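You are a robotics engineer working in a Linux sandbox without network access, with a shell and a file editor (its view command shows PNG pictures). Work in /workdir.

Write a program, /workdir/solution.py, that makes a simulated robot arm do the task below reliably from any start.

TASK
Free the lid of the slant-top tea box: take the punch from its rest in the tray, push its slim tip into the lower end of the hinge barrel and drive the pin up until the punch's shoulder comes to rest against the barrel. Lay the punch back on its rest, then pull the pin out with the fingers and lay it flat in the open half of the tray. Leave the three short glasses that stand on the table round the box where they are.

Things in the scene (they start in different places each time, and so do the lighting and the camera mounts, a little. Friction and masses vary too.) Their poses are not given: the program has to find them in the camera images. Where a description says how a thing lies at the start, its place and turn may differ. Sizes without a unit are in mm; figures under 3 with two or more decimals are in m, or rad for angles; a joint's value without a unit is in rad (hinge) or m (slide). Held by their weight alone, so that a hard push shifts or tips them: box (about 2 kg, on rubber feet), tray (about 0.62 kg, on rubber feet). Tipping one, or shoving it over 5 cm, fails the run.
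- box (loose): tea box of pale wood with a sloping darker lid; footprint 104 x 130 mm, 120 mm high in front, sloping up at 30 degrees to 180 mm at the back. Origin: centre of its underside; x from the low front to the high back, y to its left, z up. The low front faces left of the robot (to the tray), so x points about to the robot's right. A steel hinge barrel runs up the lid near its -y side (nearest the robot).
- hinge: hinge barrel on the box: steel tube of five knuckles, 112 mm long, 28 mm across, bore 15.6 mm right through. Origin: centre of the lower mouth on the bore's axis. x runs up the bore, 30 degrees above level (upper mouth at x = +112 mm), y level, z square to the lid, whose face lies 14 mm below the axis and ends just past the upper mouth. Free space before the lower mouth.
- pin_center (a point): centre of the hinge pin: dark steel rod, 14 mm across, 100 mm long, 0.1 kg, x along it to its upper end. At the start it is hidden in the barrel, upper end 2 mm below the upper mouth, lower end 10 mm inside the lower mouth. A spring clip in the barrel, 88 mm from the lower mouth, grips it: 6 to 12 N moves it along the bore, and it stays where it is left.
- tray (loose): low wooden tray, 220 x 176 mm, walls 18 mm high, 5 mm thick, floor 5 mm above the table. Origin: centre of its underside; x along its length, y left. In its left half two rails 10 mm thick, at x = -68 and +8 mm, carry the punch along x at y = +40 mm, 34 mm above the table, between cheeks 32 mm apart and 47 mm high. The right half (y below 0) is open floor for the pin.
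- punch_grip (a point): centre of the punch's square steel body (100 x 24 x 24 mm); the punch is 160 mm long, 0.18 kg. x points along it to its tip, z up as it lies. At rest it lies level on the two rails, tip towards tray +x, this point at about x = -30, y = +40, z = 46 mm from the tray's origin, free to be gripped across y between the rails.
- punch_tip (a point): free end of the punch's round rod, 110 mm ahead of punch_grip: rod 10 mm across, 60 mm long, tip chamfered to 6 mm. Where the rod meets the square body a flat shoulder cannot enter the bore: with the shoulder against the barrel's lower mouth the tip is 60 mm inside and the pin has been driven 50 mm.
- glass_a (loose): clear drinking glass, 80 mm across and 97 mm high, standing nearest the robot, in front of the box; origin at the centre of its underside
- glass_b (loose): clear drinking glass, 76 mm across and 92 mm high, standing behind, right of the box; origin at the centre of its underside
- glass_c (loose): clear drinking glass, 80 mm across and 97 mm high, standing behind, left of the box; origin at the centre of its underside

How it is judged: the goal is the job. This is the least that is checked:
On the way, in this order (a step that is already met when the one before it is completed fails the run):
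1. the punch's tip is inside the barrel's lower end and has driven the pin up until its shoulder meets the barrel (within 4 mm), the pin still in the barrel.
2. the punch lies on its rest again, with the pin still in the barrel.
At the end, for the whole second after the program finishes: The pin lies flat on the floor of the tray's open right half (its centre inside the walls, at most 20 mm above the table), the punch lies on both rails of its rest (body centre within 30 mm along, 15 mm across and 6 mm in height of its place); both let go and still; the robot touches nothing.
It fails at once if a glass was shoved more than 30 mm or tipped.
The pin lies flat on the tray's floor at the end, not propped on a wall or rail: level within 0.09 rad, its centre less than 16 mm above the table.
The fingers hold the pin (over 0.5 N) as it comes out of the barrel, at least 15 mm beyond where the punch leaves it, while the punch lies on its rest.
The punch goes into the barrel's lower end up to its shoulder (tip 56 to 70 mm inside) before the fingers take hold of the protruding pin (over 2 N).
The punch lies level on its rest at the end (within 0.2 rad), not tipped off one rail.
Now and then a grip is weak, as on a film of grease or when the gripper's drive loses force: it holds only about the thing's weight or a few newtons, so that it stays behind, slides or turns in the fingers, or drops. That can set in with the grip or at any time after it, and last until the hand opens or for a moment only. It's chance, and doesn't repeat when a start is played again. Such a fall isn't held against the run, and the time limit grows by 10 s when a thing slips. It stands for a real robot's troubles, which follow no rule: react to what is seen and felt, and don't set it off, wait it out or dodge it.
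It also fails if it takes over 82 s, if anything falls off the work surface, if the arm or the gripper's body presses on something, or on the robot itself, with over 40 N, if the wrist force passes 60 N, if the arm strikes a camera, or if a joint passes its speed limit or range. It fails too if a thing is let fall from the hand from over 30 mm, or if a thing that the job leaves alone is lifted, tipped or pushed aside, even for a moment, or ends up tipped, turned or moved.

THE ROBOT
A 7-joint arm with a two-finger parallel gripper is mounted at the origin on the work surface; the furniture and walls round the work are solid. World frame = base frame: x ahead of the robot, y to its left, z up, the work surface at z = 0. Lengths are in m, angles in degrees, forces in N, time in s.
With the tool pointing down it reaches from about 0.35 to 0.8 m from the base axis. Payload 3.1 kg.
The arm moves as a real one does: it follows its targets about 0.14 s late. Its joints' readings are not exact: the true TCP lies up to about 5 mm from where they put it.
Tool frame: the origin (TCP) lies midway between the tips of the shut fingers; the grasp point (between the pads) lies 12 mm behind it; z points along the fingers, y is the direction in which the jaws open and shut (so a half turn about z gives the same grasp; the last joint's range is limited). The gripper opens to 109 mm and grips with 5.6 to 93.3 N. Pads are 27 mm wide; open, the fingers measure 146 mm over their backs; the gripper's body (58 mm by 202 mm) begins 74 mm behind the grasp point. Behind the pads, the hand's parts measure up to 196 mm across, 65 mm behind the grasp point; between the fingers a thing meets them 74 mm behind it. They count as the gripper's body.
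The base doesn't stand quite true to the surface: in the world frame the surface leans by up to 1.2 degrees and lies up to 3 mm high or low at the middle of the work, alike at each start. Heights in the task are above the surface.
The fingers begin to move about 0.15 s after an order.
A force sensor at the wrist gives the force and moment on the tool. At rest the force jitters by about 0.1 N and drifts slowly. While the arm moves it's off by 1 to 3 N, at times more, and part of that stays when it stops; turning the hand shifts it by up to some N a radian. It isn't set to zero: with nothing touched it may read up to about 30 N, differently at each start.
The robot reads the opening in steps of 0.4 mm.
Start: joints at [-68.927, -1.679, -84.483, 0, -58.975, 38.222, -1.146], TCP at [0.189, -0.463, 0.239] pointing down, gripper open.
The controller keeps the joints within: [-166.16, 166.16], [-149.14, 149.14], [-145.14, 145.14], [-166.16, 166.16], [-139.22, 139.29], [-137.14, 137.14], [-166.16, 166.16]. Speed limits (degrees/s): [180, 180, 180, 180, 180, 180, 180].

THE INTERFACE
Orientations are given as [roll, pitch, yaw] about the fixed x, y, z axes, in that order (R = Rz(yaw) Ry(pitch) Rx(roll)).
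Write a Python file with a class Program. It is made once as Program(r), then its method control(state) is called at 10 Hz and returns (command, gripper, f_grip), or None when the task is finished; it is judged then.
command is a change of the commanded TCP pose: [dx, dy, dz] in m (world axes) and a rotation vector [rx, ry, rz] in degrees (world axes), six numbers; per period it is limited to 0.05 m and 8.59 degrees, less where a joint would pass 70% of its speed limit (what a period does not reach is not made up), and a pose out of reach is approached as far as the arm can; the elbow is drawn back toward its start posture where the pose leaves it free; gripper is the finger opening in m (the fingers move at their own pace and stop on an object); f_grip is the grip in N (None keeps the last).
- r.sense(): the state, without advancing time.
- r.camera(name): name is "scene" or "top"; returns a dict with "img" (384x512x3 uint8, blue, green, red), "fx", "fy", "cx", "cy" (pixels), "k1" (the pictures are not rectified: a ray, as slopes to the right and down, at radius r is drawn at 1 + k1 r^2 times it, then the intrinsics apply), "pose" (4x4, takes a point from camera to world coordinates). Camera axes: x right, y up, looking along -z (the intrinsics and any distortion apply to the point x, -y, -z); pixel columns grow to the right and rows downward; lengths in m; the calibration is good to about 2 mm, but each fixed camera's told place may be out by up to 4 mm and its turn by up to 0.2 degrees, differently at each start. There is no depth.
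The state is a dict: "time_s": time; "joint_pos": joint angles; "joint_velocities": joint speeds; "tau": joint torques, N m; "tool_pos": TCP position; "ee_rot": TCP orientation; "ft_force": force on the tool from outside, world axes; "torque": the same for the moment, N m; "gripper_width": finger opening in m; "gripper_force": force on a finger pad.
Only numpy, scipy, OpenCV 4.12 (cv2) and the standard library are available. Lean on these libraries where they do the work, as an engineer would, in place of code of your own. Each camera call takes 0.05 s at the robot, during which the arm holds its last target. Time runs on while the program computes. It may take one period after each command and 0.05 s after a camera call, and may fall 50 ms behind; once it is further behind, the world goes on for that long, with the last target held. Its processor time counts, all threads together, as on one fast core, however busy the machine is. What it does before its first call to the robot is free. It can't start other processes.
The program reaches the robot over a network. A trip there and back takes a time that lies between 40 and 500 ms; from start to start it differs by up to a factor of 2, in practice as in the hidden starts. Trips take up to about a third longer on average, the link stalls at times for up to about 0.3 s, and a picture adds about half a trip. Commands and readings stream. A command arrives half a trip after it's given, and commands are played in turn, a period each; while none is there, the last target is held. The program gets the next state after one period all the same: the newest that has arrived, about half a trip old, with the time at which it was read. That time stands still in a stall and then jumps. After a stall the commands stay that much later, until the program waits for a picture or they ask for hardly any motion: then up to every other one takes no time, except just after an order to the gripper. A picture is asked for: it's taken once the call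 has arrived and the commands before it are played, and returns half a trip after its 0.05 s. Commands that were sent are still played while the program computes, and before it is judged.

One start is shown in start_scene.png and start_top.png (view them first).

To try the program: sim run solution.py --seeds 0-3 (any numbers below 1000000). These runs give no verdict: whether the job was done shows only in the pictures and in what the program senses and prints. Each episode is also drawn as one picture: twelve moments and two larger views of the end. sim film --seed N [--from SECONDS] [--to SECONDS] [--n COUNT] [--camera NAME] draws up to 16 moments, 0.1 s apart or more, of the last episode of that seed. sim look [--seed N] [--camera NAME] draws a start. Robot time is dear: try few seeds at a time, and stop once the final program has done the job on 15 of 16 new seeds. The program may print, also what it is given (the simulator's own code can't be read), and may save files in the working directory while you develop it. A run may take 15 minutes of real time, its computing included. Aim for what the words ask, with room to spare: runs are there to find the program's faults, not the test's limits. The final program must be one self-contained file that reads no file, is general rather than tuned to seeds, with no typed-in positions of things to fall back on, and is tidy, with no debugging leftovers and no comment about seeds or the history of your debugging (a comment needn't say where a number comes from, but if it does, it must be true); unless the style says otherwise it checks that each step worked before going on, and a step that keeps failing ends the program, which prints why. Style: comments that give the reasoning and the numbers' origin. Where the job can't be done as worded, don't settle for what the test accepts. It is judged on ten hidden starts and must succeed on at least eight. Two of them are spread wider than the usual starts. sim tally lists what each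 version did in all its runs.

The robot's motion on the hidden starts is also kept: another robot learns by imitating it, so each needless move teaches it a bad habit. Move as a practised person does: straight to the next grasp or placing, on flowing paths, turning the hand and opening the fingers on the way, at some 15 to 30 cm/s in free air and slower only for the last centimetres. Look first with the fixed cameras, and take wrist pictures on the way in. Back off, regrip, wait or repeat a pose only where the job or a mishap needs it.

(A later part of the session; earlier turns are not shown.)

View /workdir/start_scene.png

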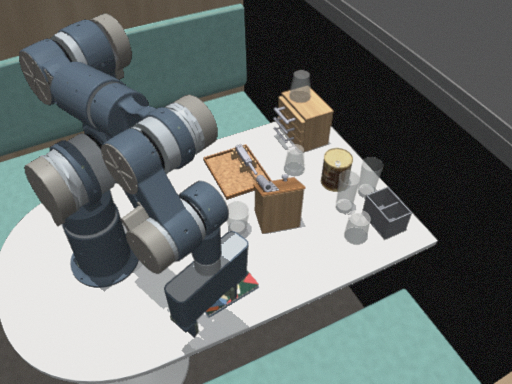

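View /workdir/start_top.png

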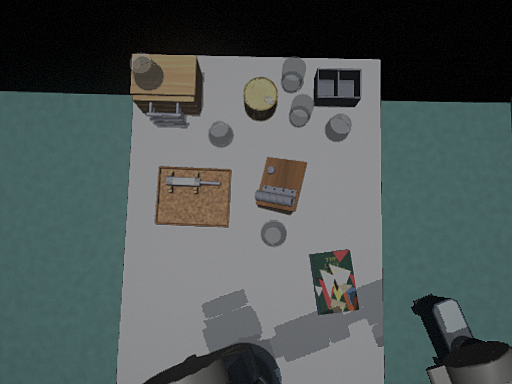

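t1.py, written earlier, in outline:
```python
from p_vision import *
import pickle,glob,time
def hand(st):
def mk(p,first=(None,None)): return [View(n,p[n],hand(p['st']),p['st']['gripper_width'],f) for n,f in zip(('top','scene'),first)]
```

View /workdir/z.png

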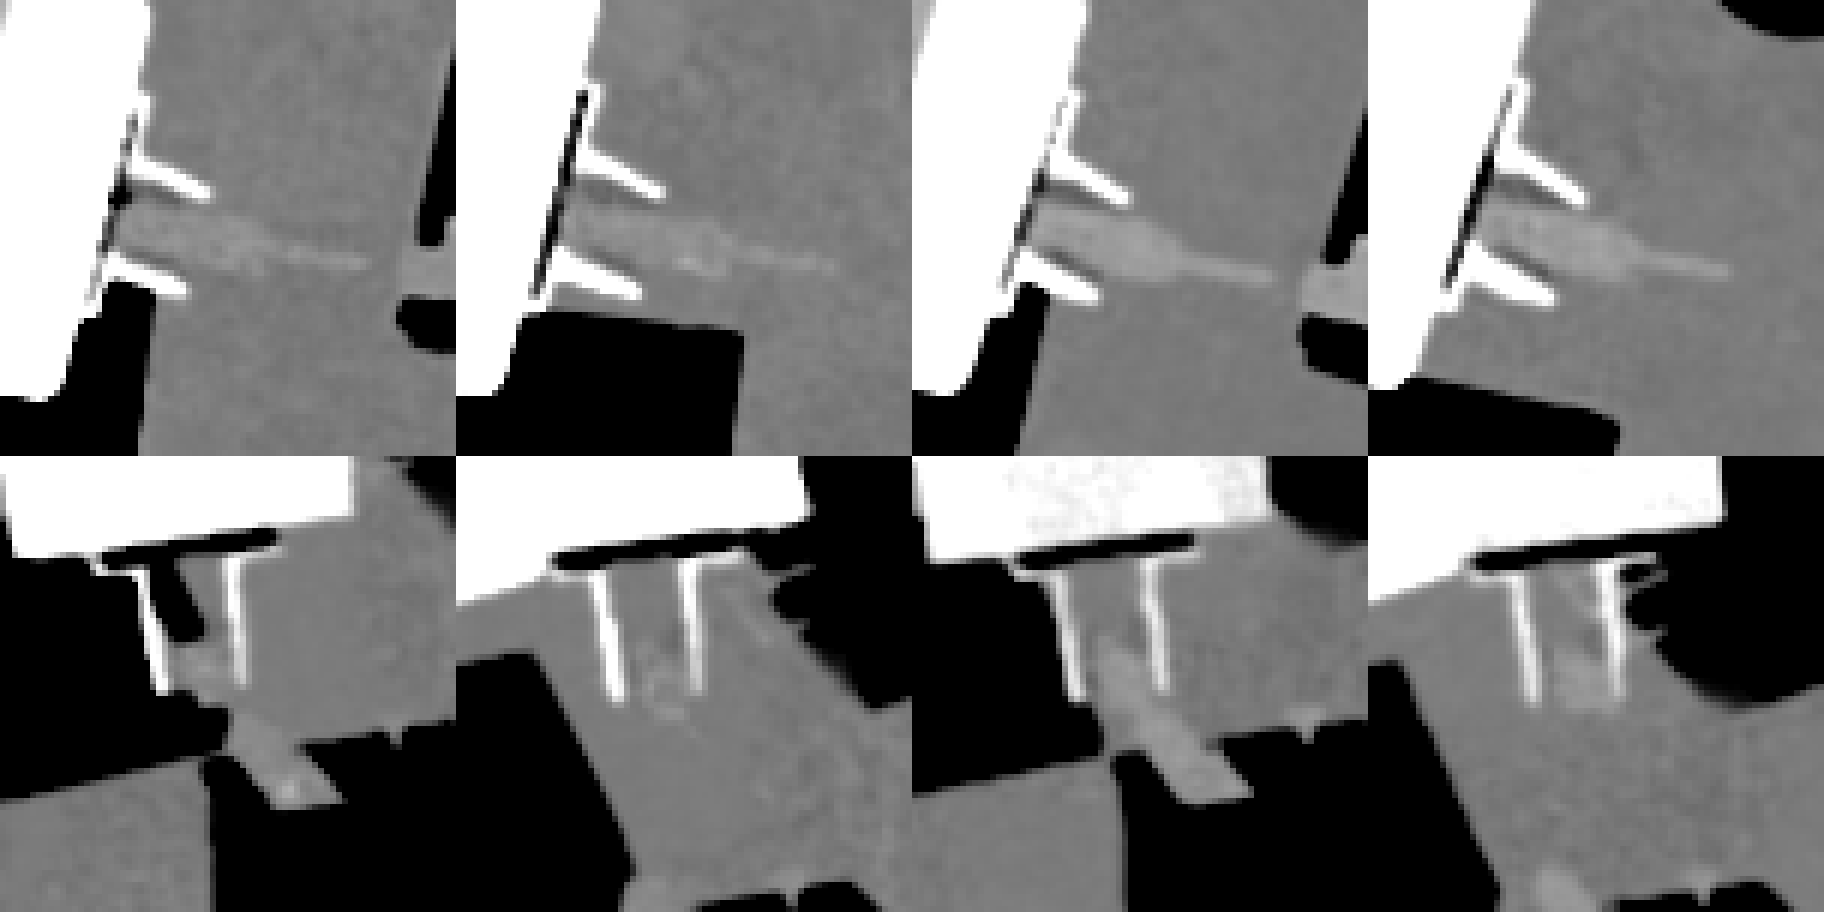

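```bash
cd /workdir; cat > p_task.py <<'E'


# ------------------------------------------------------------------ motion

class Failed(Exception):
    """The job cannot go on."""


class Dropped(Exception):
    """The fingers have lost what they held."""


START = np.array([0.189, -0.463, 0.239])
TOOL_TO_HAND = frame(pitch=np.pi)
FREE, NEAR, CLOSE = 0.27, 0.12, 0.04      # m/s
TURN = 55 * DEG
UP = np.array([0.0, 0.0, 1.0])


def raised(pose, height):
    return frame(z=height) @ pose


class Arm:
    def __init__(self, robot):
        self.robot = robot
        self.state = robot.sense()
        self.target = frame(*START, yaw=coordinates(self.reported())[3])
        self.error = np.array([2 * MM, 5 * MM, -6 * MM, 0, 0, 0])
        self.opening, self.squeeze = self.state["gripper_width"], 60.0
        self.held_width = None
        self.forces = [self.state["ft_force"]]
        self.weak = False

    def reported(self, state=None):
        state = state or self.state
        return frame(*state["tool_pos"], *np.radians(state["ee_rot"])[::-1]) @ TOOL_TO_HAND

    def pose(self):
        return nudged(self.reported(), self.error)

    def aim(self):
        return nudged(self.target, self.error)

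    def update(self, state):
        self.state = state
        self.forces = self.forces[-9:] + [np.array(state["ft_force"])]

    def force_now(self, samples=3):
        return np.mean(self.forces[-samples:], 0)

    def send(self, pose=None):
        goal = self.target if pose is None else nudged(pose, -self.error)
        turn = Rotation.from_matrix(goal[:3, :3] @ self.target[:3, :3].T).as_rotvec(degrees=True)
        command = np.r_[goal[:3, 3] - self.target[:3, 3], turn]
        self.target = goal
        yield command, self.opening, self.squeeze
        if self.held_width and self.state["gripper_width"] < self.held_width - 4 * MM:
            self.held_width = None
            raise Dropped

    def wait(self, periods):
        for _ in range(periods):
            yield from self.send()

    def path(self, legs, blend=5):
        points = np.array([coordinates(p) for p in [self.aim()] + [pose for pose, _ in legs]])
        steps = np.diff(points, axis=0)
        spans = np.maximum(norm(steps[:, :3], axis=1) / [speed for _, speed in legs],
                           norm(steps[:, 3:], axis=1) / TURN)
        times = np.r_[0, np.cumsum(spans + 1e-6)]
        count = int(np.ceil(times[-1] / PERIOD))
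        at = np.arange(2 - blend, count + blend) * times[-1] / count
        window = np.hanning(blend + 2)[1:-1]
        smooth = [np.convolve(np.interp(at, times, column), window / window.sum(), "valid")
                  for column in points.T]
        return [frame(*row) for row in np.transpose(smooth)]

    def move(self, *legs, stop=None):
        for pose in self.path(legs):
            yield from self.send(pose)
            if stop and stop():
                return False
        return True

    def grasp(self, width):
        self.opening, self.squeeze = 0.0, 60.0
        for _ in range(20):
            yield from self.send()
            if self.state["gripper_width"] < width + 1.5 * MM:
                break
        yield from self.wait(1)
        self.held_width = width
        yield from self.wait(1)

    def release(self, opening):
        self.held_width, self.opening = None, opening
        for _ in range(20):
            yield from self.send()
            if self.state["gripper_width"] > opening - 12 * MM:
                break


class Program:
    def __init__(self, robot):
        self.robot = robot
        self.arm = Arm(robot)
        self.first = {}
        self.steps = self.job()

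    def control(self, state):
        self.arm.update(state)
        try:
            return next(self.steps, None)
        except Failed as why:
            print("Giving up:", why)
            return None

    def look(self, names=("top", "scene")):
        views = []
        for name in names:
            shot = self.robot.camera(name)
            state = self.robot.sense()
            views.append(View(name, shot, self.arm.reported(state), state["gripper_width"],
                              self.first.get(name)))
        return views

    def job(self):
        arm = self.arm
        views = self.look()
        (self.box, self.tray, punch), fits = survey(views)
        self.first = {view.name: view for view in views}
        hinge = self.box @ HINGE
        goal = punch @ frame(6 * MM, 0, -20 * MM)
        arm.opening = 0.052
        via = arm.aim() + 0.62 * (goal - arm.aim()); via = frame(via[0, 3], via[1, 3], 0.24, coordinates(goal)[3])
        yield from arm.move((via, FREE), (raised(goal, 0.07), FREE), (raised(goal, 0.015), NEAR), (goal, CLOSE))
        yield from arm.grasp(0.024)
        taken = arm.reported()
        grip = inv(goal) @ punch
        hover = hinge @ frame(-0.13, 0, 0.02) @ inv(grip)
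        yield from arm.move((raised(goal, 0.02), NEAR), (raised(goal, 0.07), FREE), (hover, FREE))
        yield from arm.wait(2)
        views = self.look()
        arm.error, fit = locate_hand(views, arm.error, 4 * MM, [Body(BOX, self.box)])
        g = coordinates(inv(nudged(taken, arm.error)) @ punch); grip = frame(g[0], 0, g[2], pitch=g[4])
        print("err", arm.error * 1000, fit, g * 1000)
        at = lambda depth, z=0: hinge @ frame(depth - 0.11, 0, z) @ inv(grip)
        depth = lambda: transform(inv(hinge) @ arm.pose() @ grip, [0.11, 0, 0])
        f0 = arm.force_now()
        def show():
            f = (arm.force_now(1) - f0) @ hinge[:3, :3]
            print("%.2f" % arm.state["time_s"], (depth() * 1000).round(1), f.round(1), round(arm.state["gripper_force"]))
            return norm(f) > 22 or (depth()[0] < 0.005 and norm(f) > 4)
        ok = yield from arm.move((at(-0.012), 0.06), (at(0.014), 0.025), (at(0.056), 0.035), (at(0.062), 0.006), stop=show)
        for _ in range(4):
            yield from arm.wait(1); show()
        self.look()
        rest = self.tray @ REST @ inv(grip)
        yield from arm.move((at(-0.015), 0.1), (at(-0.03, 0.03), NEAR), (raised(rest, 0.06), FREE), (raised(rest, 0.025), NEAR))
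        yield from arm.wait(2)
        self.look()
        f0 = arm.force_now()
        yield from arm.move((raised(rest, 0.005), CLOSE), (raised(rest, 0.0005), 0.015), stop=lambda: norm(arm.force_now(1) - f0) > 5)
        yield from arm.release(0.045)
        self.look()
        if not ok: return
        hold = lambda x, z=0: hinge @ frame(0.133 + x, 0, z - 0.008)
        yield from arm.move((raised(rest, 0.05), FREE), (hold(-0.11, 0.08), FREE), (hold(0, 0.05), FREE), (hold(0, 0.015), NEAR), (hold(0), CLOSE))
        yield from arm.wait(2)
        f0 = arm.force_now()
        self.look()
        yield from arm.grasp(0.014)
        depth = lambda: (inv(hold(0)) @ arm.pose())[:3, 3]
        def show():
            f = (arm.force_now(1) - f0) @ hinge[:3, :3]
            print("%.2f" % arm.state["time_s"], (depth() * 1000).round(1), f.round(1), round(arm.state["gripper_force"]))
            return norm(f) > 30
        show()
        yield from arm.move((hold(0.064), CLOSE), stop=show)
        place = self.tray @ frame(0.008, -0.038, 0.005)
        yield from arm.move((hold(0.068, 0.045), NEAR), (hold(-0.15, 0.055), FREE), (raised(place, 0.08), FREE))
        yield from arm.wait(2)
        self.look()
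        f0 = arm.force_now()
        yield from arm.move((raised(place, 0.01), NEAR), (raised(place, 0.004), CLOSE), (raised(place, -0.004), 0.005), stop=lambda: norm(arm.force_now(1) - f0) > 3)
        yield from arm.wait(1)
        print("floor", (inv(place) @ arm.pose())[:3, 3] * 1000, arm.force_now(1) - f0)
        yield from arm.send(arm.pose())
        yield from arm.release(0.03)
        yield from arm.move((raised(place, 0.08), NEAR))
        yield from arm.wait(2)
        self.look()
E
cat > p_dev.py <<'E'


import pickle, traceback, os, time as _time
_P = Program
class _Robot:
    def __init__(s, r, rec): s.r, s.rec = r, rec
    def sense(s): return s.r.sense()
    def camera(s, n):
        c = s.r.camera(n); s.rec['pics'].append(dict(name=n, shot=c, st=s.r.sense(), i=len(s.rec['log']), where=[f.name for f in traceback.extract_stack()[-4:-2]])); return c
class Program(_P):
    def __init__(s, r):
        s.rec = dict(pics=[], log=[]); s.saved = 0
        np.set_printoptions(precision=1, suppress=True, linewidth=160)
        _P.__init__(s, _Robot(r, s.rec))
    def save(s):
        key = '%.5f' % s.rec['pics'][0]['shot']['pose'][0][3]
        if not s.saved: print('key', key); s.f = open('/workdir/data/run_%s_%d.pkl' % (key, _time.time() % 1e6), 'wb'); s.np = 0
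        pickle.dump(dict(pics=s.rec['pics'][s.np:], log=s.rec['log'][s.saved:]), s.f); s.f.flush()
        s.saved = len(s.rec['log']); s.np = len(s.rec['pics'])
    def control(s, st):
        try: out = _P.control(s, st)
        except Exception: traceback.print_exc(); print(traceback.format_exc()); out = None
        g = s.steps; names = []
        while g is not None and getattr(g, 'gi_frame', None): names.append(g.gi_frame.f_code.co_name); g = g.gi_yieldfrom
        s.rec['log'].append(dict(st, target=s.arm.target.copy(), error=s.arm.error.copy(), opening=s.arm.opening, squeeze=s.arm.squeeze, where='.'.join(names[1:-1]), box=getattr(s,'box',None), tray=getattr(s,'tray',None)))
        s.save()
        return out
E
cat p_vision.py p_task.py p_dev.py > dev.py; sim run dev.py --seeds 3
```

```text
seed 3: ran (31.4 s, 0.58 s of it while the program computed)
  peaks (forces smoothed over 0.04 s; joint_speed as a share of its limit): {'wrist_N': 35.55, 'joint_speed': 0.28}
  printed:
    key 0.37027
    err [-2.6  7.6 -5.9  0.   0.  -0.1] 0.64 [-3.1  3.6 20.1  0.7 -0.5 -2. ]
    7.93 [-19.7  -4.2  21.5] [0.1 0.8 0.6] 60
    8.04 [-19.7  -4.2  21.3] [-0.2  0.9  0.8] 60
    8.12 [-19.7  -4.3  20.9] [0.3 1.  0.8] 60
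    8.23 [-19.4  -3.9  19. ] [-0.5  0.5  1.3] 60
    8.33 [-18.   -3.   15.1] [-0.1  1.1  0.9] 60
    8.43 [-16.   -2.3  10. ] [0.5 0.9 0.9] 60
    8.54 [-13.6  -1.6   4.7] [0.  0.9 0.1] 60
    8.64 [-11.5  -1.    1.5] [-0.3  0.4  0.6] 60
    8.74 [-9.6 -0.4 -0.3] [-0.6  1.2  0.4] 60
    8.84 [-7.4 -0.5 -1.1] [-0.4  0.1  0.2] 60
    8.94 [-5.2  0.6 -0.5] [-0.2  1.3  0.6] 21
    9.04 [-2.7  0.7 -0.2] [-0.9  1.3  0.8] 60
    9.13 [-0.2  0.2 -0.3] [-0.3  0.8  0.1] 60
    9.24 [ 2.5  0.2 -0.3] [-0.2  0.6  0.6] 60
    9.34 [ 5.   0.1 -0.3] [-0.1  0.3  0.5] 60
    9.44 [ 7.5  0.1 -0.3] [-0.5  0.4  1.1] 60
    9.54 [10.   0.3 -0.1] [-0.3  0.8  2.2] 60
    9.64 [12.7  0.3 -0.1] [-1.1  0.5  2.9] 60
    9.73 [15.   0.3 -0.2] [-2.7  0.2  3.2] 60
    9.84 [17.3  0.9 -0.2] [-4.7  0.7  4.2] 60
    9.94 [20.7  0.8 -0.2] [-4.6  0.5  4.8] 60
    10.04 [24.1  0.9 -0.1] [-5.7  0.5  5. ] 60
    10.13 [27.3  1.   0. ] [-4.9  0.3  5.5] 60
    10.23 [30.8  1.2  0.1] [-4.3  0.8  5.3] 60
    10.34 [34.3  1.3  0.2] [-5.5  0.5  5.9] 60
    10.43 [37.3  1.4  0.2] [-5.8  0.   6.4] 60
    10.53 [40.8  1.4  0.3] [-5.6  0.7  7.5] 60
    10.64 [44.4  1.4  0.4] [-5.9  0.2  7.4] 60
    10.74 [47.7  1.5  0.5] [-6.3  0.8  8. ] 60
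    10.84 [50.7  1.5  0.6] [-6.3  0.5  8.4] 60
    10.94 [52.9  1.5  0.7] [-5.7  0.5  9.1] 60
    11.03 [54.3  1.5  0.8] [-5.7  0.3  9.7] 60
    11.08 [54.8  1.5  0.8] [-6.1  0.6  9.5] 60
    11.22 [55.8  1.5  0.8] [-6.   0.2 10.3] 60
    11.33 [56.4  1.5  0.8] [-6.   0.2 10.2] 60
    11.44 [57.1  1.5  0.8] [-6.   0.  10.3] 60
    11.54 [57.7  1.5  0.9] [-5.7 -0.  10.7] 60
    11.64 [58.3  1.5  0.9] [-5.8  0.  10.7] 60
    11.73 [58.8  1.5  0.9] [-6.   0.1 10.8] 60
    11.84 [59.4  1.5  0.9] [-6.  -0.1 10.8] 60
    11.93 [59.8  1.5  0.9] [-5.6  0.1 11. ] 60
    12.04 [60.   1.4  0.9] [-5.7 -0.1 11.1] 60
    12.12 [60.1  1.4  0.9] [-5.7 -0.2 11.1] 60
    12.24 [60.1  1.5  0.9] [-5.6  0.1 11.3] 60
    12.34 [60.1  1.4  0.9] [-5.6 -0.1 11.1] 60
    21.27 [-0.5  0.8 -0.5] [-0.5  1.1 -0.3] 60
    21.37 [-0.5  0.7 -0.5] [-0.2  1.6  0.2] 60
    21.48 [-0.5  0.7 -0.5] [-0.4  1.8  0.7] 60
    21.56 [-0.4  0.7 -0.6] [-1.9  2.   0.7] 60
    21.67 [ 0.3  0.6 -0.8] [-4.1  2.5  1.9] 60
    21.77 [ 2.7  0.5 -0.8] [-3.9  3.5  1.9] 60
    21.88 [ 6.6  0.4 -0.8] [-4.   3.9  0.8] 60
    21.98 [10.4  0.4 -0.7] [-4.3  3.7 -0.1] 60
    22.07 [14.3  0.3 -0.7] [-4.5  4.1 -1.1] 60
    22.18 [18.3  0.2 -0.7] [-4.1  4.1 -1.1] 60
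    22.27 [21.8  0.2 -0.7] [-4.6  3.7 -0.9] 60
    22.38 [26.   0.1 -0.6] [-5.   4.  -1.1] 60
    22.47 [29.5  0.  -0.6] [-4.2  3.8 -0.9] 60
    22.57 [33.7 -0.  -0.6] [-4.2  4.  -1.4] 60
    22.67 [37.3 -0.1 -0.5] [-4.1  4.2 -1.1] 60
    22.77 [41.5 -0.1 -0.5] [-4.7  4.4 -1.4] 60
    22.87 [45.1 -0.2 -0.4] [-4.5  3.7 -1.7] 60
    22.98 [50.2 -0.7 -0.3] [-1.2  2.9 -1.5] 60
    23.07 [53.7 -0.6 -0.5] [-2.1  2.8 -1.6] 60
    23.18 [56.9 -0.6 -0.4] [-1.   2.5 -1.5] 60
    23.27 [59.8 -0.6 -0.5] [-1.2  2.8 -1.4] 60
    23.37 [62.1 -0.7 -0.4] [ 0.2  2.2 -0.8] 60
    floor [-0.2  0.5  1.7] [-1.3 -1.3  8.4]
seed 3 drawn, picture: /workdir/pics/film_21_3.png
1 run
```

```bash
cd /workdir; cat > rl.py <<'E'
from t1 import *
def load(f):
    R=dict(pics=[],log=[])
    with open(f,'rb') as h:
        while 1:
            try: d=pickle.load(h)
            except Exception: break
            R['pics']+=d['pics']; R['log']+=d['log']
    return R
def looks(R):
    G=[]
    for p in R['pics']:
        if G and G[-1][0]['i']==p['i'] and p['name'] not in [q['name'] for q in G[-1]]: G[-1].append(p)
        else: G.append([p])
    return G
def views(g,first=None): return [View(p['name'],p['shot'],hand(p['st']),p['st']['gripper_width'],first and first[p['name']]) for p in g]
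def latest(key=''): return max(glob.glob('data/run_%s*'%key),key=lambda f:int(f.split('_')[-1][:-4]))
E
cat > t4.py <<'E'
from rl import *
import sys
R=load(latest(sys.argv[1])); G=looks(R); f=views(G[0]); T,_=survey(f); first={v.name:v for v in f}; ims=[]
for g in G[1:]:
    vs=views(g,first); e=R['log'][min(g[0]['i'],len(R['log'])-1)]['error']
    ims.append(np.vstack([draw(v,[Body(BOX,T[0]),hand_body(v,e)],(v.hand[:3,3]+T[0][:3,3]+[0,0,.15])/2,58,4) for v in vs]))
while len(ims)%4: ims.append(ims[0]*0)
cv2.imwrite('z.png',np.vstack([np.hstack(ims[i:i+4]) for i in range(0,len(ims),4)]))
E
python3 t4.py 0.37027; sim film --seed 3 --from 9 --to 14 --n 12
```

View /workdir/z.png

View /workdir/pics/film_21_3.png

```text
picture: /workdir/pics/part_1_3.png
```

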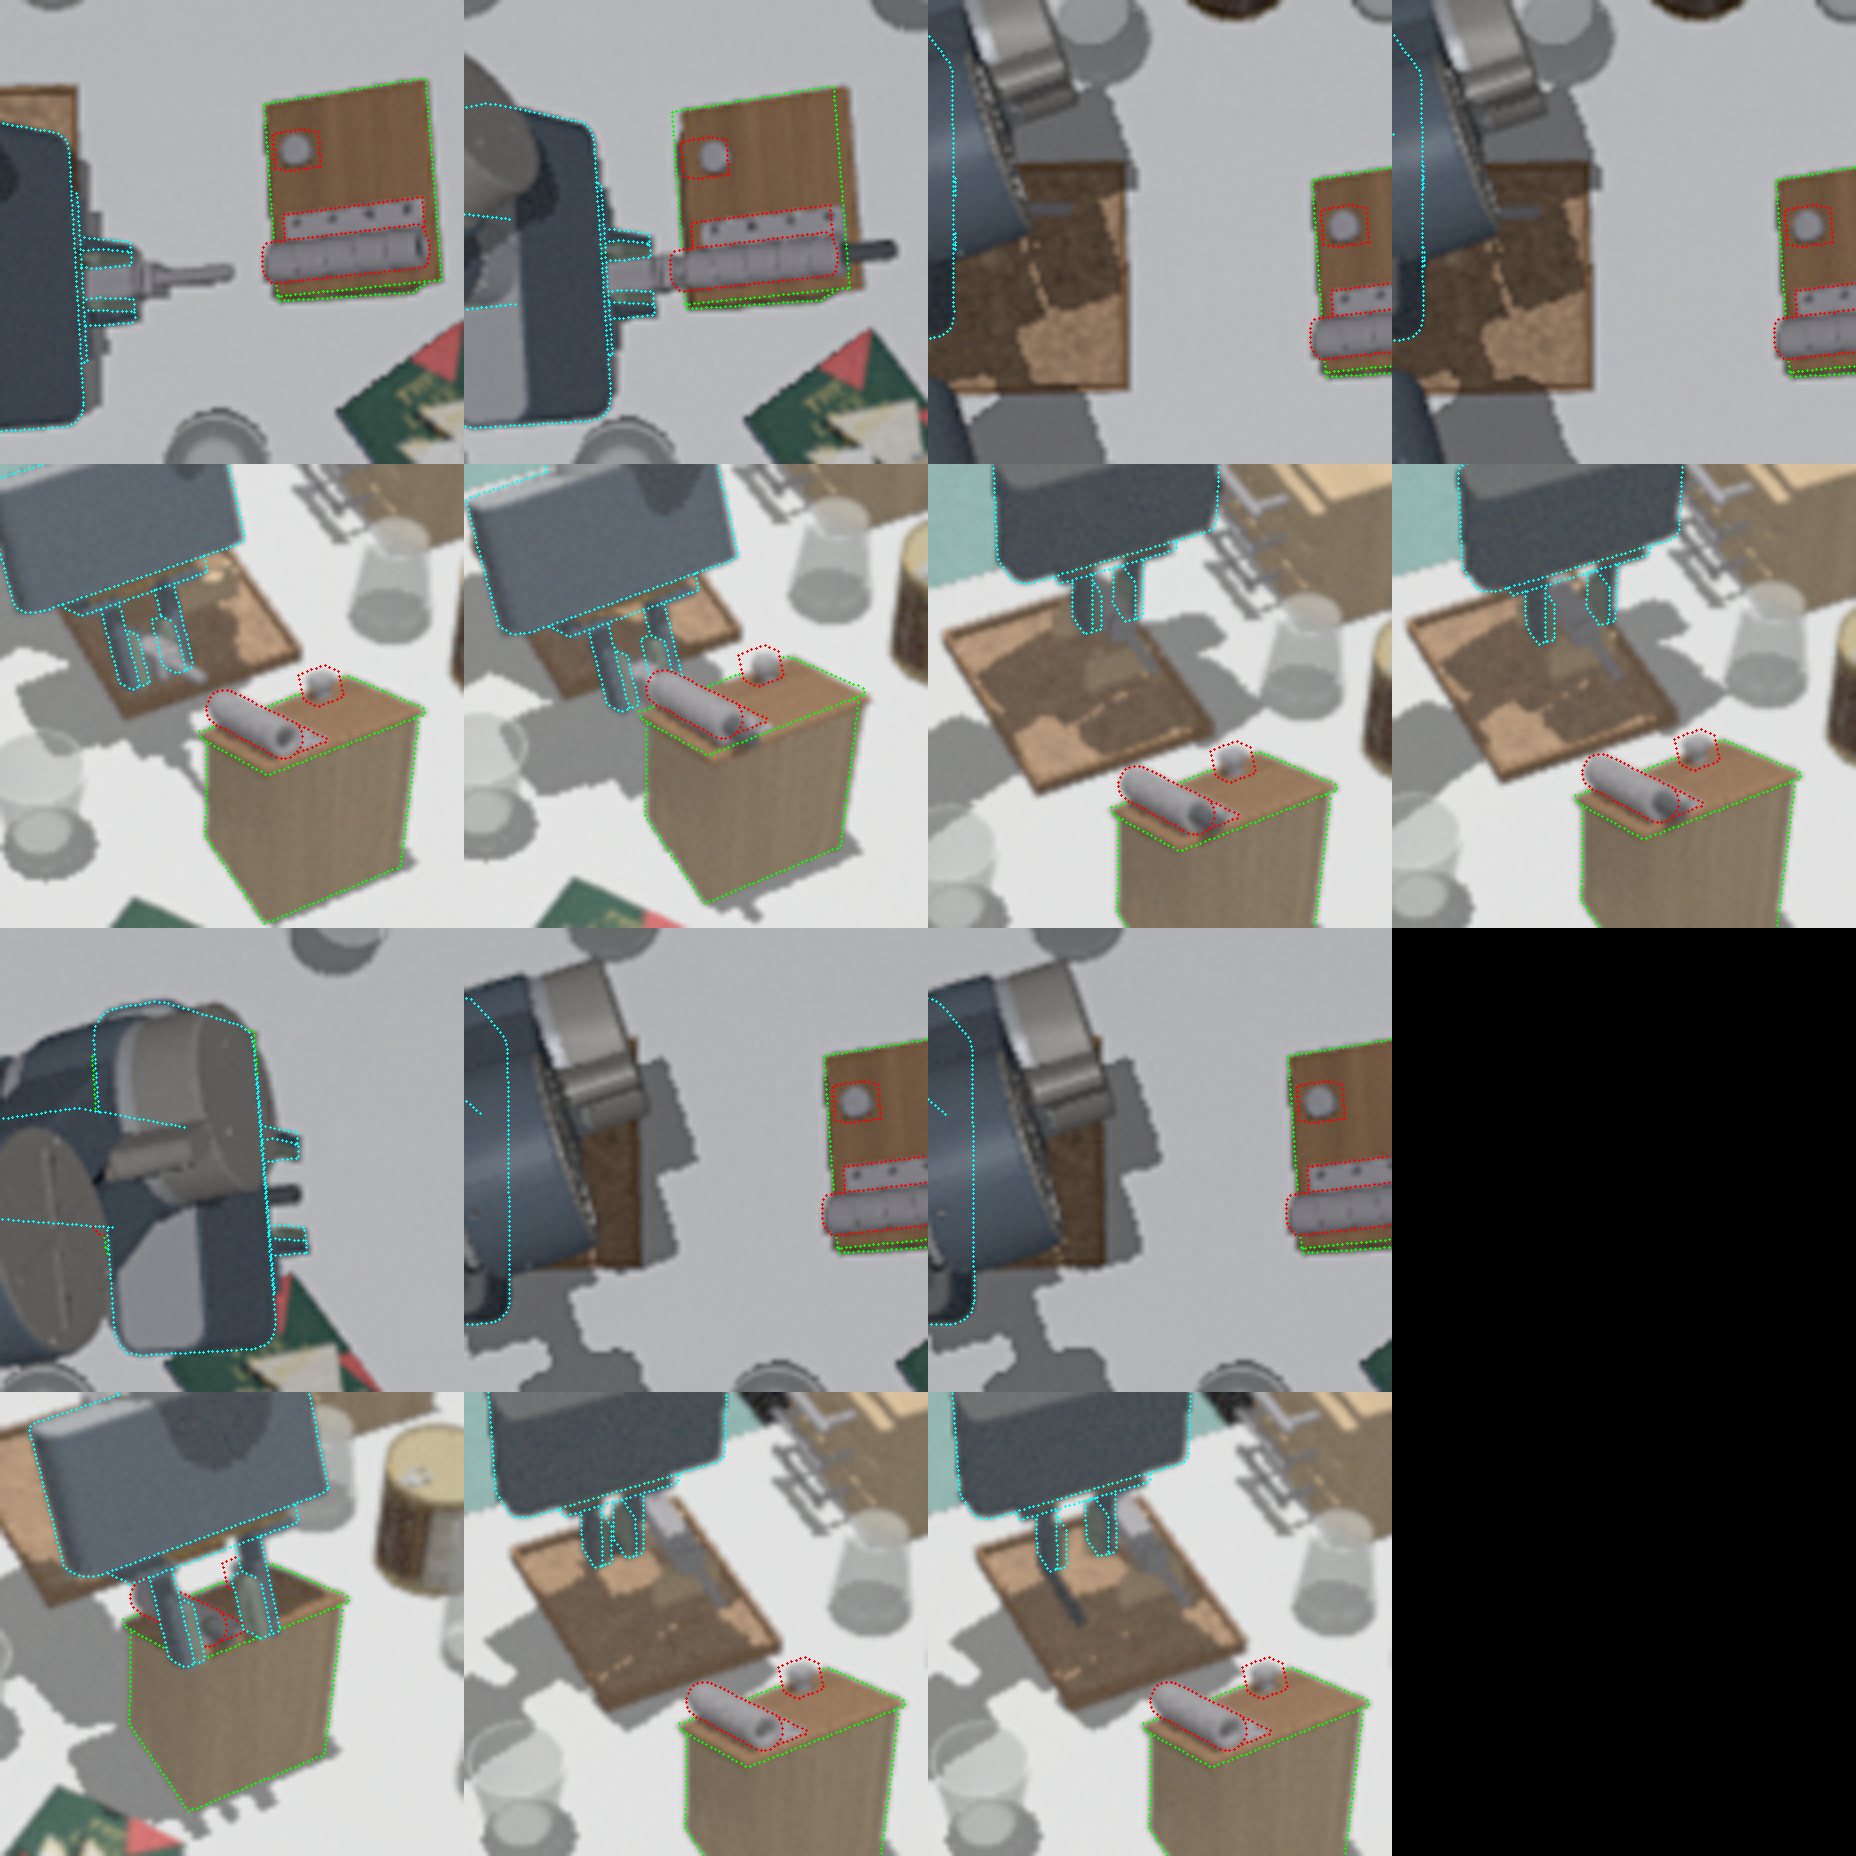

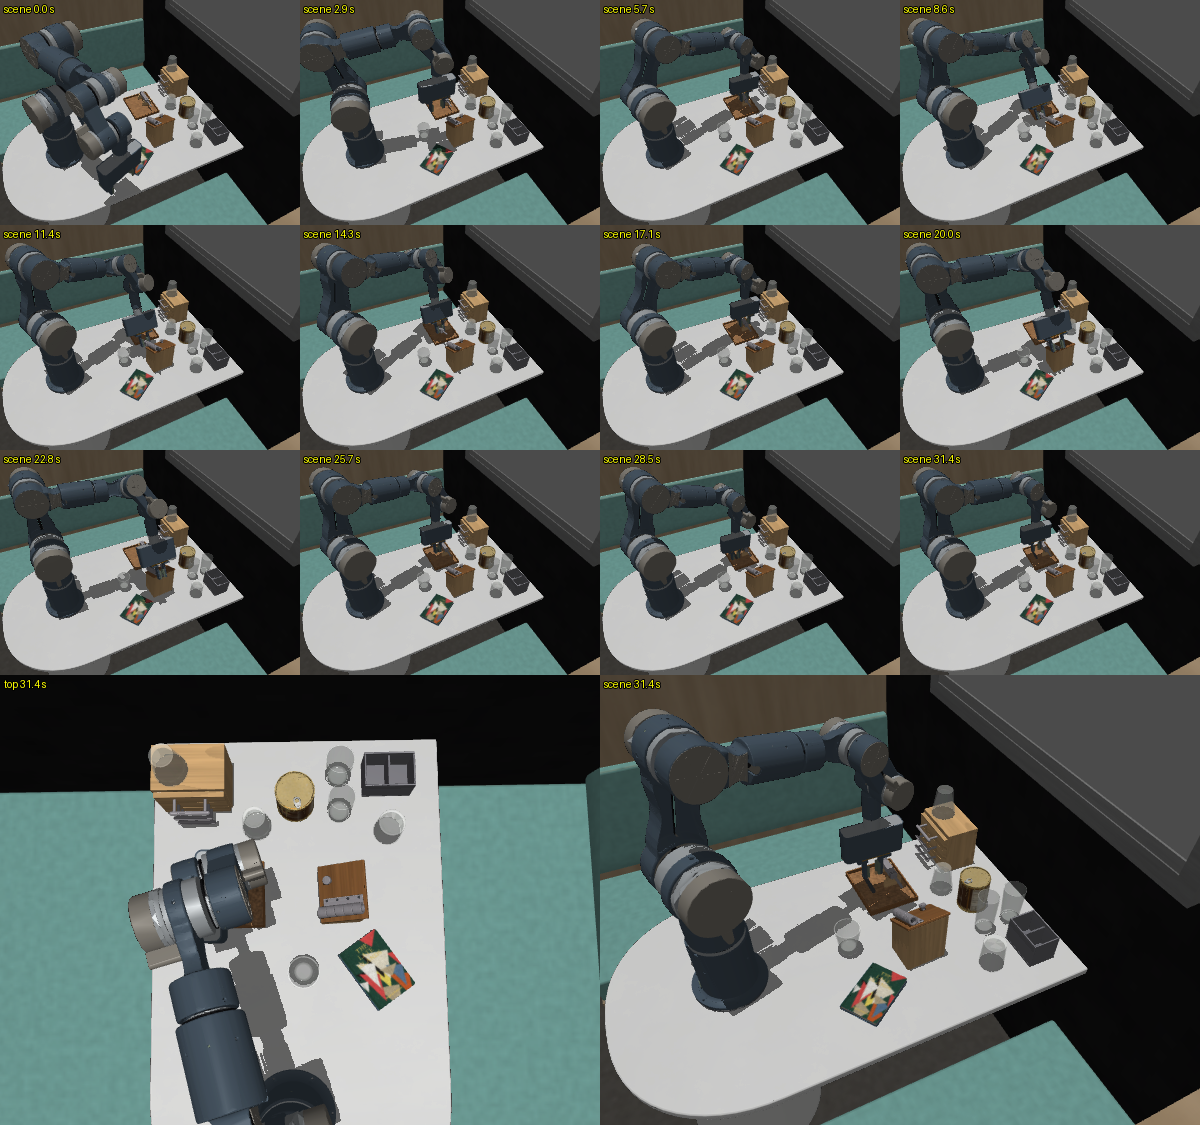

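```bash
cd /workdir; cat > t5.py <<'E'
from rl import *
import sys
R=load(latest(sys.argv[1])); G=looks(R); f=views(G[0]); T,_=survey(f); first={v.name:v for v in f}; ims=[]
for g in G[1:4]:
    vs=views(g,first); e=R['log'][min(g[0]['i'],len(R['log'])-1)]['error']; hb={v:hand_body(v,e) for v in vs}
    B=lambda x: slid(T[0],x)@frame(.052)@frame(pitch=x[3],roll=x[4])@frame(-.052)
    x,fit=refine(vs,lambda x,v:[Body(BOX,B(x),wood_cue),hb[v]],[.005,.005,.05,.05,.05],(5,3,2,1.5))
    print(x*[1000,1000,57.3,57.3,57.3],fit)
    ims.append(np.vstack([draw(v,[Body(BOX,B(x)),Body(PIN,B(x)@HINGE@frame(.11))],(T[0]@HINGE@frame(.05))[:3,3],50,6) for v in vs]))
cv2.imwrite('z.png',np.hstack(ims))
E
python3 t5.py 0.37027; cat > pl.py <<'E'
from rl import *
import sys
np.set_printoptions(precision=1)
R=load(latest(sys.argv[1])); a,b=map(float,sys.argv[2:4]); L=[l for l in R['log'] if a<=l['time_s']<=b]; l0=L[0]
for l in L:
    H=hand(l); print('%.2f'%l['time_s'],l['tool_pos']*1000,(H[:3,3]-l['target'][:3,3])*1000,(l['ft_force']-l0['ft_force'])@H[:3,:3],(l['torque']-l0['torque'])@H[:3,:3]*100,'%.1f %.0f'%(l['gripper_width']*1000,l['gripper_force']),l['where'])
E
python3 pl.py 0.37027 8.7 13.9;  python3 pl.py 0.37027 15.5 18
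```

View /workdir/z.png

```text
[ 0.16  0.74  0.   -0.06  0.35] [np.float64(0.9814814814814815)]
[ 0.59  0.31 -0.04  2.65  0.3 ] [np.float64(0.9640718562874252)]
[ 0.16  0.91  0.06 -0.03  0.42] [np.float64(0.9876543209876543)]
8.74 [494.6  17.1  61.5] [-0.7  6.3 -4.1] [0. 0. 0.] [0. 0. 0.] 23.8 60 move
8.84 [494.6  14.8  61.9] [-0.9  6.1 -4.8] [ 0.2 -1.1 -0.2] [-9.2 -0.8  0.2] 23.8 60 move
8.94 [495.9  13.3  63.6] [ 0.3  6.8 -4.4] [0.4 0.1 0.2] [-2.7 -1.4  1.6] 23.8 21 move
9.04 [496.1  11.3  65.2] [ 0.5  6.9 -4. ] [-0.3  0.1  0.4] [0.8 2.7 0.2] 23.8 60 move
9.13 [495.7   9.   66.3] [-0.1  6.7 -4.1] [ 0.3 -0.4 -0.3] [-7.1 -2.2  0.5] 23.8 60 move
9.24 [495.8   6.7  67.6] [-0.1  6.5 -4.1] [ 0.4 -0.6  0.2] [-4.8 -0.6  1.2] 23.8 60 move
9.34 [495.8   4.5  68.8] [-0.1  6.6 -4.1] [ 0.5 -0.8  0.1] [-4.9 -0.3  0.8] 23.8 60 move
9.44 [495.9   2.4  70. ] [-0.2  7.  -4.4] [ 0.1 -0.7  0.7] [-5.9  2.6 -0.8] 23.8 60 move
9.54 [496.2   0.3  71.4] [-0.   7.8 -4.5] [ 0.3 -0.3  1.8] [-5.1 -9.7  0.3] 23.8 60 move
9.64 [496.3  -2.   72.8] [ 0.   8.4 -4.9] [-0.5 -0.6  2.5] [ -5.7 -10.1   0.9] 23.8 60 move
9.73 [496.4  -4.   74. ] [-0.   9.3 -5.4] [-2.1 -1.   2.8] [-15.8  45.1  -1.9] 23.8 60 move
9.84 [497.1  -5.8  75.2] [ 0.5 10.5 -5.9] [-4.1 -0.5  3.8] [-9.4 68.  -1.2] 23.8 60 move
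9.94 [497.1  -8.8  77. ] [ 0.4 10.5 -5.8] [-4.  -0.7  4.4] [-12.5  69.7  -2.7] 23.8 60 move
10.04 [497.3 -11.6  78.7] [ 0.5 10.6 -5.8] [-5.1 -0.6  4.6] [-10.8  70.1  -1.3] 23.8 60 move
10.13 [497.6 -14.4  80.4] [ 0.6 10.9 -5.8] [-4.3 -0.8  5.1] [-8.4 63.   0.2] 23.8 60 move
10.23 [497.8 -17.3  82.2] [ 0.7 10.9 -5.7] [-3.7 -0.3  4.9] [-6.3 61.7  0.9] 23.8 60 move
10.34 [498.1 -20.3  84. ] [ 0.9 10.9 -5.6] [-4.9 -0.7  5.5] [-7.1 73.3  0.3] 23.8 60 move
10.43 [498.3 -22.9  85.6] [ 0.9 11.2 -5.7] [-5.2 -1.1  6. ] [-6.2 74.5 -1. ] 23.8 60 move
10.53 [498.5 -25.8  87.4] [ 1.  11.  -5.4] [-5.1 -0.5  7.1] [-9.  76.1 -0.8] 23.8 60 move
10.64 [498.7 -28.9  89.3] [ 1.1  9.8 -4.6] [-5.3 -1.   7. ] [-8.6 76.8 -0.5] 23.8 60 move
10.74 [498.8 -31.8  91. ] [ 1.2  8.2 -3.6] [-5.8 -0.3  7.6] [-10.9  78.1  -1.8] 23.8 60 move
10.84 [499.  -34.3  92.6] [ 1.3  6.4 -2.4] [-5.7 -0.6  8. ] [-12.6  79.2  -2.4] 23.8 60 move
10.94 [499.1 -36.2  93.8] [ 1.4  5.  -1.5] [-5.2 -0.7  8.7] [-14.3  80.4  -2.2] 23.8 60 move
11.03 [499.2 -37.4  94.5] [ 1.5  4.3 -1.1] [-5.1 -0.9  9.2] [-16.   72.5  -2.5] 23.8 60 move
11.08 [499.2 -37.8  94.8] [ 1.5  4.4 -1.1] [-5.6 -0.6  9.1] [-16.7  72.3  -1.9] 23.8 60 move
11.22 [499.2 -38.6  95.3] [ 1.5  4.1 -0.9] [-5.4 -0.9  9.9] [-17.8  70.9  -2.5] 23.8 60 move
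11.33 [499.2 -39.1  95.6] [ 1.4  4.1 -0.9] [-5.4 -0.9  9.8] [-19.4  71.1  -3. ] 23.8 60 move
11.44 [499.2 -39.7  96. ] [ 1.5  4.  -0.8] [-5.5 -1.1  9.9] [-18.7  67.1  -3.1] 23.8 60 move
11.54 [499.3 -40.2  96.3] [ 1.5  4.  -0.7] [-5.1 -1.2 10.3] [-20.2  66.3  -2.3] 23.8 60 move
11.64 [499.3 -40.7  96.6] [ 1.5  3.8 -0.6] [-5.3 -1.1 10.3] [-21.2  64.6  -2.8] 23.8 60 move
11.73 [499.3 -41.2  96.9] [ 1.5  3.5 -0.4] [-5.4 -1.1 10.4] [-22.4  63.2  -3.4] 23.8 60 move
11.84 [499.3 -41.7  97.2] [ 1.5  3.  -0.2] [-5.5 -1.2 10.4] [-23.6  61.3  -3.1] 23.8 60 move
11.93 [499.3 -42.   97.4] [1.5 2.7 0. ] [-5.1 -1.1 10.6] [-22.5  59.   -4.6] 23.8 60 wait
12.04 [499.3 -42.3  97.5] [1.5 2.5 0.1] [-5.2 -1.2 10.7] [-24.9  59.6  -4.2] 23.8 60 wait
12.12 [499.3 -42.3  97.5] [1.5 2.4 0.2] [-5.1 -1.4 10.7] [-23.9  60.2  -4.7] 23.8 60 wait
12.24 [499.3 -42.3  97.6] [1.5 2.4 0.2] [-5.1 -1.1 10.8] [-22.   59.3  -3.5] 23.8 60 wait
12.34 [499.3 -42.3  97.6] [1.5 1.7 0.6] [-5.  -1.2 10.7] [-21.7  58.8  -2.3] 23.8 60 move
12.72 [499.3 -42.3  97.6] [ 1.7 -1.1  2.3] [-5.1 -1.  10.8] [-20.5  58.1  -2.8] 23.8 60 move
12.82 [499.3 -42.4  97.6] [ 1.9 -6.8  5.5] [-5.1 -0.9 10.9] [-19.8  59.5  -2.3] 23.8 60 move
12.91 [499.4 -42.3  97.6] [  2.3 -14.6  10. ] [-4.9 -0.5 10.3] [-13.7  54.4   0.6] 23.8 60 move
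12.99 [499.4 -41.2  96.9] [  2.7 -22.   14.1] [-3.7 -0.2  9.9] [-8.2 36.4 -0.2] 23.8 60 move
13.12 [499.2 -35.3  93. ] [  2.9 -24.5  15.1] [-2.9  0.   9.9] [  5.4 -20.4   3.4] 23.8 60 move
13.22 [497.7 -30.4  89.7] [  1.8 -28.2  16.7] [ 3.2 -1.2  7.4] [ -9.1 -88.    2. ] 23.8 60 move
13.32 [497.2 -21.5  84.2] [  1.7 -27.8  15.9] [ 2.6 -0.6  7.3] [ -5.7 -75.5   1.3] 23.8 60 move
13.43 [496.6 -12.   78.3] [  1.5 -27.   13.5] [ 2.1 -0.8  6.6] [ -6.2 -73.    1.4] 23.8 60 move
13.53 [495.9  -3.   72.8] [  1.2 -27.    8.5] [ 1.3 -0.3  3.7] [ -5.7 -64.3   1.2] 23.8 60 move
13.62 [495.3   6.   67.3] [  0.7 -27.6   0.1] [ 0.6 -0.  -1. ] [-0.4  4.5  0.8] 23.8 60 move
13.72 [493.9  14.4  63.7] [ -2.7 -30.8  -8.5] [ 0.3 -1.2 -1. ] [-10.1   0.3   0.6] 23.8 60 move
13.82 [493.9  23.6  63.6] [ -8.9 -36.5 -12.7] [ 1.2 -0.1 -0.9] [-6.2  1.9  0.1] 23.8 60 move
15.80 [604.6 208.2  49.5] [-0.2  0.   0.7] [0. 0. 0.] [0. 0. 0.] 23.8 60 move
15.89 [605.  208.3  49.8] [0.2 0.1 3.4] [0.  0.4 0.3] [3.1 1.8 0.2] 23.8 60 move
16.00 [605.2 208.4  49.4] [0.4 0.2 6.3] [0.  0.4 0.3] [2.6 2.3 0.9] 23.8 60 move
16.10 [605.2 208.4  48.2] [0.4 0.2 8.6] [-0.3  0.1 -0.1] [3.1 2.6 0.7] 23.8 60 move
16.19 [605.3 208.4  46.1] [ 0.6  0.2 10. ] [0.3 0.3 0.4] [4.  0.9 0.9] 23.8 60 move
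16.30 [604.8 208.4  42.2] [-0.   0.2  9.3] [0.1 0.  0.7] [0.6 2.  0. ] 23.8 60 move
16.40 [604.7 208.3  38.6] [-0.1  0.1  8.2] [ 0.3 -0.5  0.2] [ 2.3  1.2 -0.4] 23.8 60 move
16.50 [604.7 208.3  35.2] [-0.1  0.1  6.7] [-0.1 -0.2  0.1] [ 3.1  1.9 -0.1] 23.8 60 move
16.60 [604.7 208.3  32.2] [-0.1  0.1  5. ] [-0.5 -0.3 -0.1] [2.3 1.2 0.6] 23.8 60 move
16.69 [605.  208.3  31.3] [0.2 0.1 4. ] [ 0.8 -2.7  7.8] [-43.1  21.8   6.3] 23.8 60 release
16.80 [605.6 208.6  30.9] [0.8 0.4 3.6] [ 1.3 -4.3 16.6] [-90.8  40.6  13.1] 23.8 60 release
16.90 [605.6 208.5  30.7] [0.8 0.4 3.5] [ 2.2 -5.4 21.8] [-111.6   36.5   13.3] 23.8 60 release
17.00 [606.5 208.9  27.7] [ 1.7  0.7 -1.7] [-0.2  1.7  1.2] [19.   1.8  1.6] 33.5 0 move
17.38 [605.3 208.5  26.7] [  0.6   0.6 -11.3] [-0.   0.   2.3] [2.3 1.9 0.4] 45.0 0 move
17.48 [604.7 208.3  26.5] [  1.2   3.3 -27.2] [-0.1  0.3  1.9] [3.  2.3 1.1] 45.0 0 move
17.58 [602.1 207.5  28.1] [  2.1  11.1 -43.8] [-0.  -0.7  0.3] [-3.5  0.3  0.6] 45.0 0 move
17.68 [601.6 206.8  38.1] [  7.9  26.2 -49.4] [-0.4  0.8  1.4] [-0.4  7.   1.1] 45.0 0 move
17.78 [602.6 202.6  56. ] [ 17.2  42.6 -43.8] [-1.7  1.1  1.9] [ 7.6 10.4  0.9] 45.0 0 move
17.88 [600.9 192.5  75.6] [ 24.5  54.6 -35.6] [-0.7 -0.4  1.7] [ 3.7 12.7  0.7] 45.0 0 move
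17.97 [597.2 179.8  89.8] [ 29.7  64.  -32.6] [-0.1  1.2  3.3] [ 9.1 17.1 -0.1] 45.0 0 move
```

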